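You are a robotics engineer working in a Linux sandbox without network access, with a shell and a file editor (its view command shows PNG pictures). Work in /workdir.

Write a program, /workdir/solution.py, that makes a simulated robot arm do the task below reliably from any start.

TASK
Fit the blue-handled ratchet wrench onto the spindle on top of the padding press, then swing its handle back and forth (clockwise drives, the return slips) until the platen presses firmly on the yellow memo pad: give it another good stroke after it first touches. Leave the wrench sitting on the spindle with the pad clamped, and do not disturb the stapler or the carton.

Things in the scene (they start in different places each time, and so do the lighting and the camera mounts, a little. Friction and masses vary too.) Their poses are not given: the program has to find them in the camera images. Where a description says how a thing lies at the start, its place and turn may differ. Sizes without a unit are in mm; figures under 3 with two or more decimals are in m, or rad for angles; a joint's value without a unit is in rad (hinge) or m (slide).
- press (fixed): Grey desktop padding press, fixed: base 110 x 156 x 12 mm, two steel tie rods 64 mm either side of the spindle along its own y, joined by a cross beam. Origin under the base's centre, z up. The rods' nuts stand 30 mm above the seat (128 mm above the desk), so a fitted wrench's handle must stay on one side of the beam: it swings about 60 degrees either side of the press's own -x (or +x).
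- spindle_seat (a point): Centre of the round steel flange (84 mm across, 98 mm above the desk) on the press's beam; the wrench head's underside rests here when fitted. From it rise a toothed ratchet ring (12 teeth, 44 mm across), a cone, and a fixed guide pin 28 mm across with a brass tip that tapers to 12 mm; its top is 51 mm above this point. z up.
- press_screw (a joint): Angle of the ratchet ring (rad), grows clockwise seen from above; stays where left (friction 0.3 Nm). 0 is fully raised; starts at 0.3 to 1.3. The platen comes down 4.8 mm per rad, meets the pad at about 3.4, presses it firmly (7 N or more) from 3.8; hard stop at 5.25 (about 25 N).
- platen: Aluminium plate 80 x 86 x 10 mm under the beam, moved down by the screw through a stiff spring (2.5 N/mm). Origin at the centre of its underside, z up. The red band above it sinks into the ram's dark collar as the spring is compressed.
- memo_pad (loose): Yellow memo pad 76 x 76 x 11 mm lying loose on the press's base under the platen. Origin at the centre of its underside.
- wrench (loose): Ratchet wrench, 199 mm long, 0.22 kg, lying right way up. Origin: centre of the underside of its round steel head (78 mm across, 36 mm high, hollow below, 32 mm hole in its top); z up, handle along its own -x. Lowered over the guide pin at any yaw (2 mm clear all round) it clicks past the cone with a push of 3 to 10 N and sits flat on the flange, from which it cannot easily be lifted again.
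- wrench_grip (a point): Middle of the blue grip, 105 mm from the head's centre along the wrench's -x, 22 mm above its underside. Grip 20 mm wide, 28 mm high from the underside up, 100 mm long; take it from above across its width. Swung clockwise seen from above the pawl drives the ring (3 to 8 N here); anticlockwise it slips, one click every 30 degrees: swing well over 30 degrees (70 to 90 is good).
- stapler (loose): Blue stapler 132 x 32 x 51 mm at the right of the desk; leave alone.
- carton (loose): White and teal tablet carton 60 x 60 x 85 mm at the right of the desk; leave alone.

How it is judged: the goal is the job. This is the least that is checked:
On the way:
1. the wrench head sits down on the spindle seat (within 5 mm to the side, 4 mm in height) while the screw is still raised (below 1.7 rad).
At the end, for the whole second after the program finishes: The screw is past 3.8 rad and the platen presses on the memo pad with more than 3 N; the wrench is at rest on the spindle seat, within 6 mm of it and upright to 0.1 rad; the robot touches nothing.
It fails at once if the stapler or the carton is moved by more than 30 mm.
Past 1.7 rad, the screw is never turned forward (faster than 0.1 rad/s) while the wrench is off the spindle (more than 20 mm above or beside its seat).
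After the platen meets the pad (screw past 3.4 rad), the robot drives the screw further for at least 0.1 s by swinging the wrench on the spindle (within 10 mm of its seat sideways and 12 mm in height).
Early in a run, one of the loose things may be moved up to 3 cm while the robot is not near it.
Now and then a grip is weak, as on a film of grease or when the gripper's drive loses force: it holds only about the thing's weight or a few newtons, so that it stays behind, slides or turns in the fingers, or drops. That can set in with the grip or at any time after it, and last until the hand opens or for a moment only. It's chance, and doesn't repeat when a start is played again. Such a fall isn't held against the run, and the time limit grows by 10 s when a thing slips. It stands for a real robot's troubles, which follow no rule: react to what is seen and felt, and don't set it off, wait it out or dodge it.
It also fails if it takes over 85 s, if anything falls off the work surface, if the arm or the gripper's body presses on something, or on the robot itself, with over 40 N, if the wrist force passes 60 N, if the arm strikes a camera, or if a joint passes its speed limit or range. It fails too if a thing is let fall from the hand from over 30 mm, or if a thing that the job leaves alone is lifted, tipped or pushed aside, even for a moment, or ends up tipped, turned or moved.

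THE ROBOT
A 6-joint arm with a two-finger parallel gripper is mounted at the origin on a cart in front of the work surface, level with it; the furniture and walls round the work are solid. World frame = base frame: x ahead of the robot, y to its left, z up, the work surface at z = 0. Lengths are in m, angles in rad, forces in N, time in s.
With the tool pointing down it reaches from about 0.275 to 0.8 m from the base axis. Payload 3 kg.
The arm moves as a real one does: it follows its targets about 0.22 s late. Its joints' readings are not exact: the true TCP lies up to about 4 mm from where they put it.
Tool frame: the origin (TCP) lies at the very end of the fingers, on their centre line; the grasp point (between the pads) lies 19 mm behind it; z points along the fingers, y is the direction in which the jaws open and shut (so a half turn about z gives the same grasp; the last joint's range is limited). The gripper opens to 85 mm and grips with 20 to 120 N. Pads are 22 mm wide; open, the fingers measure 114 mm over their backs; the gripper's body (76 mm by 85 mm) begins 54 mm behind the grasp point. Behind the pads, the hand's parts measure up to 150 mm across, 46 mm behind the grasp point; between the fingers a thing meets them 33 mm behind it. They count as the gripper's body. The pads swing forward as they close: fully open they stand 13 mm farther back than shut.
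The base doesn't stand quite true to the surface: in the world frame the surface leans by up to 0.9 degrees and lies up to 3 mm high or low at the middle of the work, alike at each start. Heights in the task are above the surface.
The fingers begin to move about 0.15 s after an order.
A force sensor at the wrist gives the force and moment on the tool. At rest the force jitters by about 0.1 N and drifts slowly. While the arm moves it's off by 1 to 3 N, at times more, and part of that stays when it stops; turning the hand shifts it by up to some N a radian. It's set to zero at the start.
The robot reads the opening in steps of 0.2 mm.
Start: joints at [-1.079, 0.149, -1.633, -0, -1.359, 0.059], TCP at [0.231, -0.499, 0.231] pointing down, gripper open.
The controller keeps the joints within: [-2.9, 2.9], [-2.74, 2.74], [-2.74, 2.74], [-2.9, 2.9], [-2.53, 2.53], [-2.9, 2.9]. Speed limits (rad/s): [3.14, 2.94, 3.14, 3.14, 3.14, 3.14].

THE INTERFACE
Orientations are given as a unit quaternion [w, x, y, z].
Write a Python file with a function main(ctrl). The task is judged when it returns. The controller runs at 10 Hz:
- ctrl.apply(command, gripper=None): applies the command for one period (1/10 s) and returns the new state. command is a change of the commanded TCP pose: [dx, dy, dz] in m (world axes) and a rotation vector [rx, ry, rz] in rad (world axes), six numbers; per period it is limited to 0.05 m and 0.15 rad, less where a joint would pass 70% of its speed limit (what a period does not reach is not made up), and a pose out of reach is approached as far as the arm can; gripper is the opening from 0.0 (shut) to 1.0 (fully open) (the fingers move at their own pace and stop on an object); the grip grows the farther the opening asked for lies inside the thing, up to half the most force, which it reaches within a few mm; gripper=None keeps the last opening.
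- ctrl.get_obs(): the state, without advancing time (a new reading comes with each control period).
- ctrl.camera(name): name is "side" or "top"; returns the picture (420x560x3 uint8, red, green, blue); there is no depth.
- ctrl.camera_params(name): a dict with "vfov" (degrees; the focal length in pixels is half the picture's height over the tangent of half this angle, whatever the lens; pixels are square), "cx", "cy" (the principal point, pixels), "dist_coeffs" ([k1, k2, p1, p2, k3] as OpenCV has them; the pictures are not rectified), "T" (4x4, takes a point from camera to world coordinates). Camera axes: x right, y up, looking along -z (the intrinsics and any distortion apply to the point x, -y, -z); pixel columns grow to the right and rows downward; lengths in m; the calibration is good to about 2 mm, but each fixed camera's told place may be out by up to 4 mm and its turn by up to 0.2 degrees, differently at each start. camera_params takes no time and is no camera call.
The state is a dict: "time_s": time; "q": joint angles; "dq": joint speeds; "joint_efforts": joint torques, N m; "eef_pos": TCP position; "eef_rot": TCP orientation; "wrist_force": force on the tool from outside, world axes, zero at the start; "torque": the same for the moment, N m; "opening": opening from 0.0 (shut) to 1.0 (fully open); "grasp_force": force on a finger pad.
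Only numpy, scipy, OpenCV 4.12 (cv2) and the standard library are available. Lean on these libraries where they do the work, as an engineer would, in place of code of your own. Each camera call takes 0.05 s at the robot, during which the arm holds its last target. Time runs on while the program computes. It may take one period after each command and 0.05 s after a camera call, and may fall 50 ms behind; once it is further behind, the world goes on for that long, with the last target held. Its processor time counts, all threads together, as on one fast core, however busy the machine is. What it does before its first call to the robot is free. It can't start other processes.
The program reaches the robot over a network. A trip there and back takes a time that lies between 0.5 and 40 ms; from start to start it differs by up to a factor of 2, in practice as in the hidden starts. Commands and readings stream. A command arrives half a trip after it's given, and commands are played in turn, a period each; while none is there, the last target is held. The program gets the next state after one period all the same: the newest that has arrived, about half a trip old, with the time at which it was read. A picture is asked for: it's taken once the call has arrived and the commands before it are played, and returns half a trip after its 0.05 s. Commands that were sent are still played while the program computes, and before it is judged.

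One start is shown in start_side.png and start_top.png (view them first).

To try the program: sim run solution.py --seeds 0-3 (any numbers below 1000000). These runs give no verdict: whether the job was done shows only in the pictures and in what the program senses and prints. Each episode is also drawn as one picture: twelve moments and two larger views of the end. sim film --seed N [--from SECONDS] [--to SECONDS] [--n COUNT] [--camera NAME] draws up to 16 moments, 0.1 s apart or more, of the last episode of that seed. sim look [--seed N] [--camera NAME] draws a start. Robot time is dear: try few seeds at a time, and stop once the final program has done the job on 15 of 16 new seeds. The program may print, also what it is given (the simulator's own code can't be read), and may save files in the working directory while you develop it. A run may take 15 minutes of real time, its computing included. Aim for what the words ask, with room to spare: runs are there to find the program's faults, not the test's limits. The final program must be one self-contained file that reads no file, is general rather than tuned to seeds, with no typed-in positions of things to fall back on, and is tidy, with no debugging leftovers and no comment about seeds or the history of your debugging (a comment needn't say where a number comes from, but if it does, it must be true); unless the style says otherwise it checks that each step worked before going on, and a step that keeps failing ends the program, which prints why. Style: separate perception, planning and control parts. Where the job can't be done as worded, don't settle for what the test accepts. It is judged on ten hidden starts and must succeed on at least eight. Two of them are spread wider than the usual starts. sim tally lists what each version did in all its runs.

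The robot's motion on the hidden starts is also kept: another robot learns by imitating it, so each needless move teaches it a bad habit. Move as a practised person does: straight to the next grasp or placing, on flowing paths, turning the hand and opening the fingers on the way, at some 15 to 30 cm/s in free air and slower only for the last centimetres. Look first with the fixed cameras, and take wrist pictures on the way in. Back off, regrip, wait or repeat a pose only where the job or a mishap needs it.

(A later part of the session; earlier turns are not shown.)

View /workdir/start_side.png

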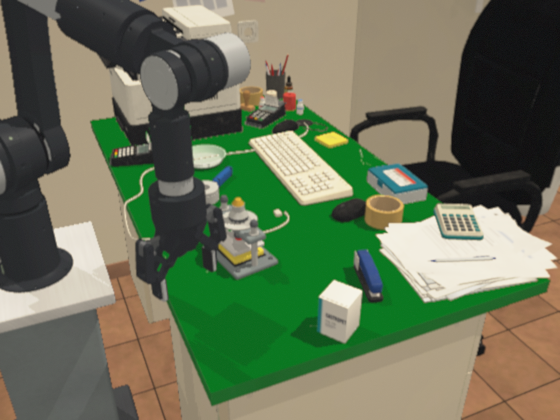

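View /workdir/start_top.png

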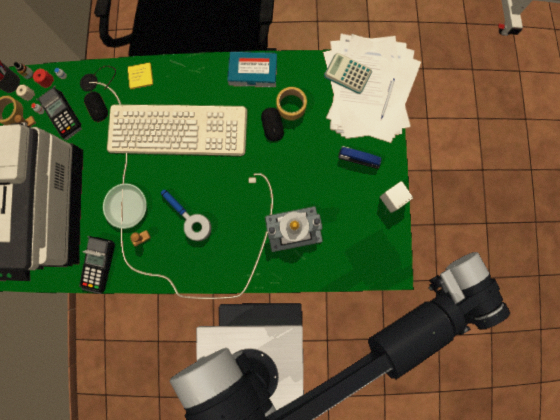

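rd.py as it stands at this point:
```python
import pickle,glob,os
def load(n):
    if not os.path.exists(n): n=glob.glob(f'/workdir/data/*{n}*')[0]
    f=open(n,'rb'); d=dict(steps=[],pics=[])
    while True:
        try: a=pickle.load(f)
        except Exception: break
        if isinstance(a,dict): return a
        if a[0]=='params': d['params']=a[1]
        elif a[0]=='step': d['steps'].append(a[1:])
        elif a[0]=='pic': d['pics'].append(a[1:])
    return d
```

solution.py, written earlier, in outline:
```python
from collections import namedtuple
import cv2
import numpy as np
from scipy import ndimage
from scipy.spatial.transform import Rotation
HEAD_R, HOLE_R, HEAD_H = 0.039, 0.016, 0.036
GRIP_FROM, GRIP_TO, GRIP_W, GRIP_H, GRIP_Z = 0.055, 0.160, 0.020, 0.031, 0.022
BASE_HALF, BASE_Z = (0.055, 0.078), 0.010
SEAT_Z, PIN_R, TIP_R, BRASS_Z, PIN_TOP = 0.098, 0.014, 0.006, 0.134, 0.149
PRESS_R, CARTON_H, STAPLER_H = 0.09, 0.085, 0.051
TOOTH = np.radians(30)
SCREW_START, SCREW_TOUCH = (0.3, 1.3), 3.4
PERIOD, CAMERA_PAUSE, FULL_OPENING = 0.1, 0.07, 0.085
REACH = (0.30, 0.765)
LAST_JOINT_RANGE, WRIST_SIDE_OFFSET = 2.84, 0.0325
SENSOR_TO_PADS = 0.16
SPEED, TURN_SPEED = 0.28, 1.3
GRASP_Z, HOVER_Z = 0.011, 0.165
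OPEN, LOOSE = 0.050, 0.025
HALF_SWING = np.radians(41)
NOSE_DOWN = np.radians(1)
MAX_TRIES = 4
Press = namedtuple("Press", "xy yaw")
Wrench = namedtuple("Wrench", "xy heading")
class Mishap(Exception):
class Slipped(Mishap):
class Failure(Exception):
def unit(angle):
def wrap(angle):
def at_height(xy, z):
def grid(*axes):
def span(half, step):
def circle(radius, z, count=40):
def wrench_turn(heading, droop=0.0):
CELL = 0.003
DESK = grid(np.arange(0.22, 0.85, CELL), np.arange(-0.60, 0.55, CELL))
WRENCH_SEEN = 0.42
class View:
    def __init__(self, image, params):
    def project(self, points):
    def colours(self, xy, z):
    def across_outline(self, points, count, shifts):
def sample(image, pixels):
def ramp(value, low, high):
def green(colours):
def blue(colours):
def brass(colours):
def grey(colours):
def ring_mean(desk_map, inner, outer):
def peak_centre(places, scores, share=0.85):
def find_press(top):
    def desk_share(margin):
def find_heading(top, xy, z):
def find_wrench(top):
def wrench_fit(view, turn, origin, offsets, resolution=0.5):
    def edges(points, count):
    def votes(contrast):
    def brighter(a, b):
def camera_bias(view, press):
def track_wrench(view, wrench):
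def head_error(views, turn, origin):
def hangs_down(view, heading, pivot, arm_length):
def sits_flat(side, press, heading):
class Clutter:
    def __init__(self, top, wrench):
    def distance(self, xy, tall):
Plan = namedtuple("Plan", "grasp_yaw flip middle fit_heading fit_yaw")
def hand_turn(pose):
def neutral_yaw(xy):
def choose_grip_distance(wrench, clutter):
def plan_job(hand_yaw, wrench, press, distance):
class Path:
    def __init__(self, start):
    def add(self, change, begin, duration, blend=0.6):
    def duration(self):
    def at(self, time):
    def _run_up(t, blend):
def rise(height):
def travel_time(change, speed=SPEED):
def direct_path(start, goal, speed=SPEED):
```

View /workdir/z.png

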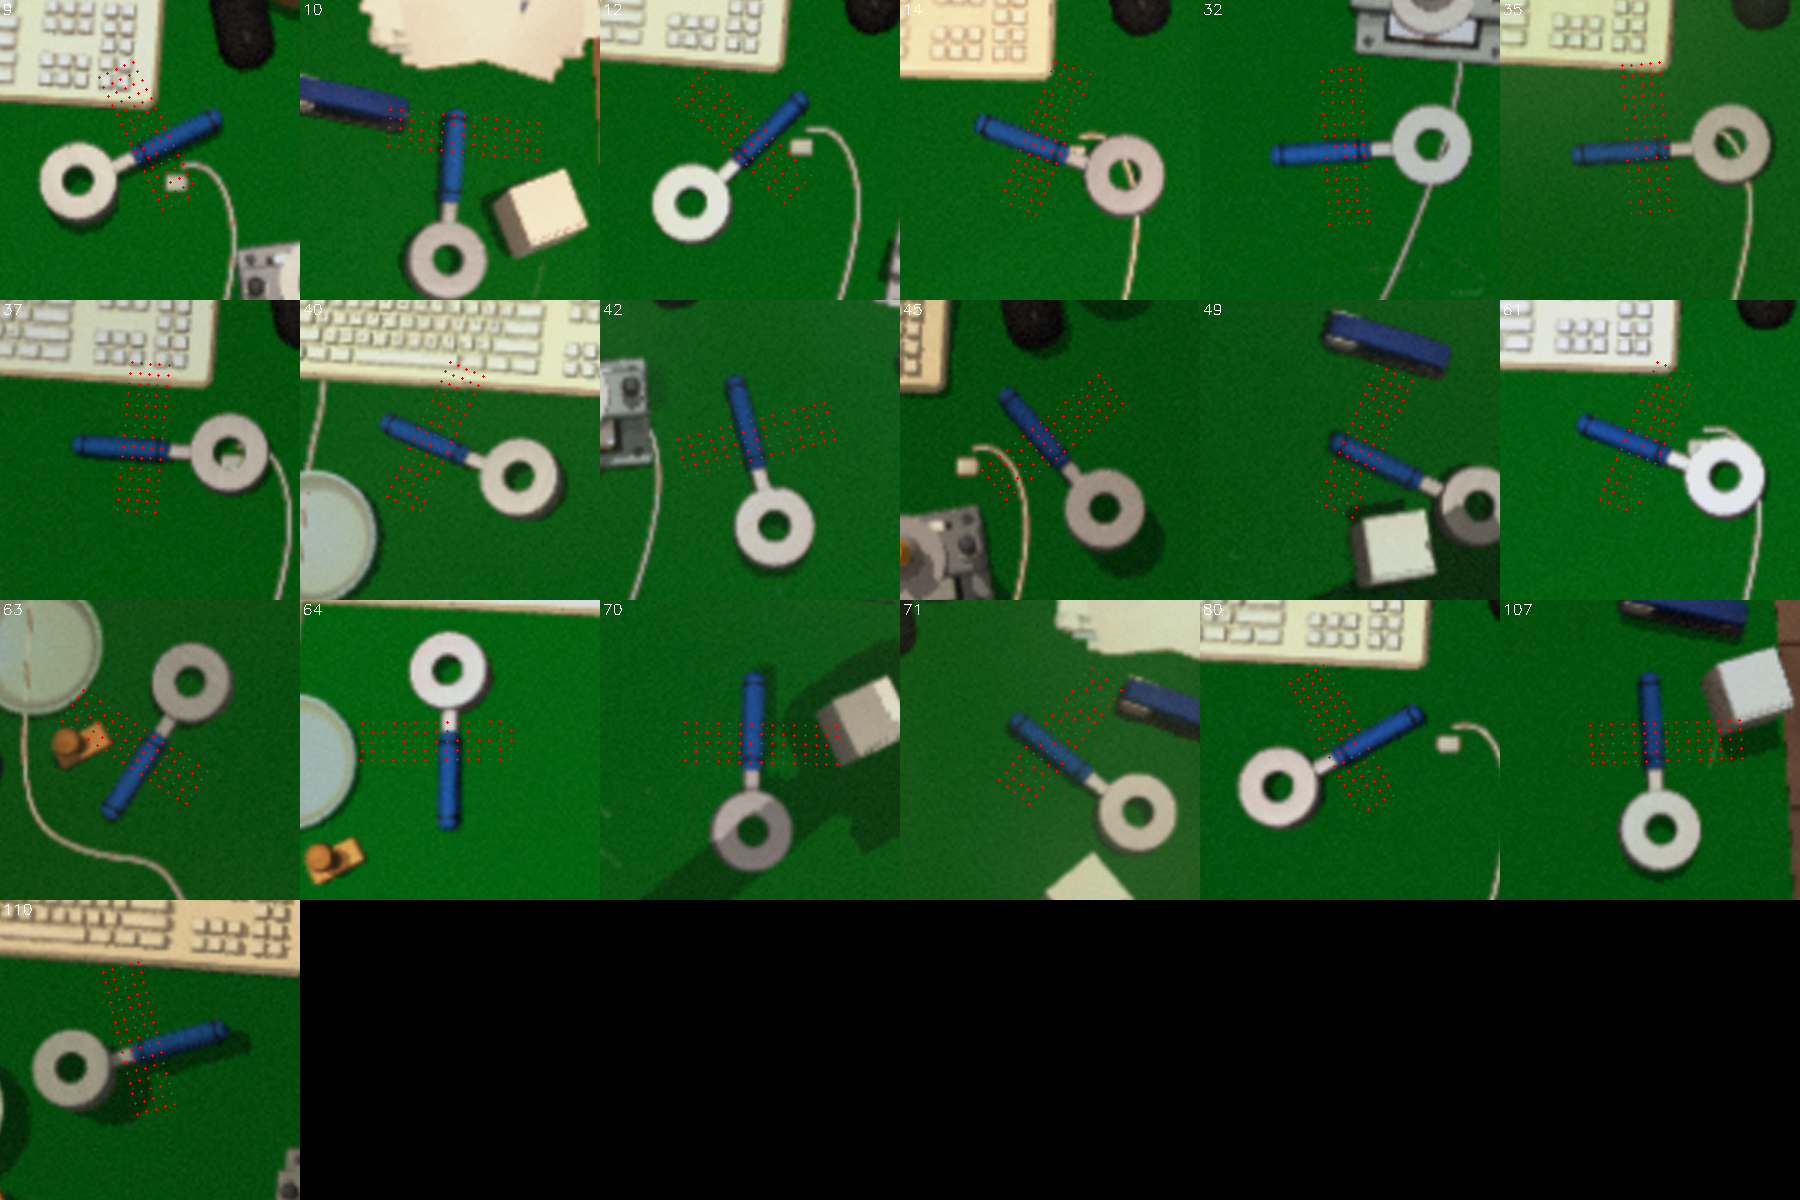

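```bash
cd /workdir; cat > t6.py <<'E'
from solution import *
from rd import load
import time
np.set_printoptions(precision=4,suppress=True,linewidth=200)
d=load('45296'); T=[]
for n,i,im,o in d['pics']:
    if n=='side' and (60<i<80 and np.abs(o['dq']).max()<.02 or i in(241,)):
        v=View(im,d['params'][n]); R=Rotation.from_quat(np.roll(o['eef_rot'],-1))
        g=grid([0],np.arange(-.1,.1,.00025),np.arange(-.16,.02,.00025))[0]
        t=sample(v.image,v.project(o['eef_pos']+R.apply(g.reshape(-1,3))).reshape(800,720,2)).transpose(1,0,2)[...,::-1]; t=(255*(t/255)**.6).astype(np.uint8).copy()
        for k in range(0,800,40): cv2.line(t,(k,0),(k,720),(0,0,255),1) if k%200==0 else cv2.line(t,(k,0),(k,720),(90,90,200),1)
        for k in range(0,720,40): cv2.line(t,(0,k),(800,k),(90,90,200),1); cv2.putText(t,str(160-k//4),(0,k),0,.4,(255,255,255))
        T.append(t); print(i,o['opening'],o['eef_pos'])
cv2.imwrite('z.png',np.hstack(T[-2:]))
for name in ('22683','45296'):
    d=load(name); top=View(d['pics'][0][2],d['params']['top']); p=find_press(top); w=find_wrench(top); bias=None
    for n,i,im,o in d['pics']:
        v=View(im,d['params'][n])
        if n=='side':
            if bias is None: bias=camera_bias(v,p); print('bias',i,bias)
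            if bias is not None: v.bias=bias
        if 36<=i<(99 if name=='22683' else 120):
            off=grid(span(0.038, 0.001), span(0.038, 0.001)); t=time.time()
            fit=wrench_fit(v,wrench_turn(w.heading),at_height(w.xy,0),at_height(off,0),1.0); t=time.time()-t; s=peak_centre(off,fit,.95)
            print(n,i,o['eef_pos'],'%.2f'%fit.max(),'second %.2f'%fit[np.linalg.norm(off-s,axis=-1)>.015].max(),w.xy+s,'%.3f'%t)
        if n=='side' and i>170:
            q=o['eef_rot']; h=2*np.arctan2(q[2],q[1])+np.pi
            off=grid(span(0.004, 0.001), span(0.002, 0.001), span(0.002, 0.001))
            print('flat',i,'%.2f'%wrench_fit(v,wrench_turn(h),at_height(p.xy,SEAT_Z),off).max(),end='; ')
    print()
d=load('24398'); top=View(d['pics'][0][2],d['params']['top']); p=find_press(top); bias=camera_bias(View(d['pics'][1][2],d['params']['side']),p)
for n,i,im,o in d['pics']:
    if n=='side' and i>150:
        v=View(im,d['params'][n]); v.bias=bias; q=o['eef_rot']; h=2*np.arctan2(q[2],q[1])+np.pi
        print('bad flat',i,'%.2f'%wrench_fit(v,wrench_turn(h),at_height(p.xy,SEAT_Z),off).max(),end='; ')
E
python3 t6.py
```

View /workdir/z.png

```text
241 0.2906791569086651 [ 0.4596 -0.2543  0.1075]
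bias 0 [-2.1186 -1.6069]
top 36 [ 0.4273 -0.4214  0.2205] 0.83 second 0.43 [ 0.6049 -0.2288] 0.004
side 36 [ 0.4273 -0.4214  0.2206] 0.53 second 0.26 [ 0.6019 -0.2326] 0.006
top 36 [ 0.4273 -0.4214  0.2205] 0.83 second 0.43 [ 0.6049 -0.2288] 0.004
top 41 [ 0.4454 -0.3856  0.2152] 0.83 second 0.42 [ 0.6049 -0.2288] 0.004
side 41 [ 0.4523 -0.3722  0.2142] 0.53 second 0.26 [ 0.6019 -0.2326] 0.006
top 46 [ 0.502  -0.275   0.2054] 0.35 second 0.23 [ 0.6045 -0.2265] 0.004
side 46 [ 0.5092 -0.2603  0.204 ] 0.53 second 0.26 [ 0.6019 -0.2326] 0.006
top 53 [ 0.531  -0.2191  0.1727] 0.16 second 0.13 [ 0.6362 -0.2385] 0.004
side 53 [ 0.5304 -0.2188  0.1544] 0.47 second 0.24 [ 0.6025 -0.2315] 0.006
top 57 [ 0.5312 -0.2188  0.0666] 0.19 second 0.16 [ 0.6363 -0.2322] 0.004
side 57 [ 0.5306 -0.2186  0.0484] 0.47 second 0.24 [ 0.6026 -0.232 ] 0.006
top 63 [ 0.53   -0.2184  0.0103] 0.21 second 0.20 [ 0.6086 -0.2265] 0.004
side 63 [ 0.53   -0.2184  0.01  ] 0.45 second 0.23 [ 0.6031 -0.2333] 0.006
flat 181 0.39; flat 189 0.36; flat 207 0.28; flat 225 0.35; flat 243 0.28; flat 261 0.35; flat 279 0.28; flat 331 0.36; flat 349 0.28; flat 401 0.35; flat 419 0.28; flat 471 0.35; flat 483 0.34; 
bias 0 [ 3.3885 -0.6407]
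top 37 [ 0.3637 -0.1116  0.2207] 0.79 second 0.35 [0.4847 0.1742] 0.004
side 37 [ 0.3637 -0.1116  0.2207] 0.52 second 0.34 [0.4799 0.1701] 0.004
top 40 [ 0.3637 -0.1116  0.2207] 0.79 second 0.36 [0.4847 0.1742] 0.004
side 40 [ 0.3637 -0.1116  0.2207] 0.52 second 0.35 [0.4799 0.1701] 0.004
top 40 [ 0.3637 -0.1116  0.2207] 0.79 second 0.35 [0.4847 0.1742] 0.004
top 45 [ 0.3655 -0.1051  0.2197] 0.79 second 0.35 [0.4847 0.1742] 0.004
side 45 [ 0.3658 -0.1031  0.2186] 0.52 second 0.34 [0.4799 0.1702] 0.004
top 50 [ 0.3799 -0.0803  0.2163] 0.75 second 0.34 [0.4844 0.1742] 0.004
side 50 [ 0.3823 -0.0762  0.2159] 0.52 second 0.34 [0.4799 0.1701] 0.004
top 55 [ 0.4038 -0.04    0.2125] 0.37 second 0.21 [0.486  0.1747] 0.004
side 55 [ 0.407  -0.0346  0.212 ] 0.52 second 0.35 [0.4799 0.1701] 0.004
top 60 [0.4313 0.0067 0.2082] 0.26 second 0.22 [0.4307 0.2201] 0.004
side 60 [0.4346 0.0125 0.2076] 0.52 second 0.34 [0.4798 0.1701] 0.004
top 65 [0.4574 0.0514 0.2039] 0.28 second 0.26 [0.4843 0.1682] 0.004
side 65 [0.4605 0.0567 0.2033] 0.52 second 0.34 [0.4798 0.1701] 0.004
top 70 [0.4764 0.084  0.2007] 0.49 second 0.29 [0.4846 0.1731] 0.004
side 70 [0.4782 0.0871 0.2003] 0.49 second 0.29 [0.4815 0.1726] 0.004
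top 78 [0.4903 0.0996 0.172 ] 0.51 second 0.30 [0.4846 0.173 ] 0.004
side 78 [0.4897 0.0995 0.157 ] 0.45 second 0.29 [0.4807 0.1724] 0.004
top 82 [0.4895 0.0994 0.0668] 0.37 second 0.32 [0.4847 0.1691] 0.004
side 82 [0.4889 0.0993 0.0501] 0.45 second 0.30 [0.4805 0.1712] 0.004
top 88 [0.4871 0.0988 0.0102] 0.29 second 0.26 [0.4847 0.1744] 0.004
side 88 [0.4871 0.0988 0.0101] 0.32 second 0.27 [0.4791 0.1668] 0.004
flat 215 0.40; flat 223 0.35; flat 241 0.28; flat 259 0.38; flat 277 0.27; flat 295 0.39; flat 313 0.27; flat 365 0.39; flat 383 0.27; flat 435 0.38; flat 453 0.28; flat 491 0.32; 
bad flat 156 0.22; bad flat 163 0.30; bad flat 191 0.37; bad flat 211 0.31; bad flat 231 0.37; bad flat 251 0.31; bad flat 271 0.37; bad flat 291 0.31; bad flat 311 0.37; bad flat 331 0.31; bad flat 351 0.37; bad flat 363 0.19;
```

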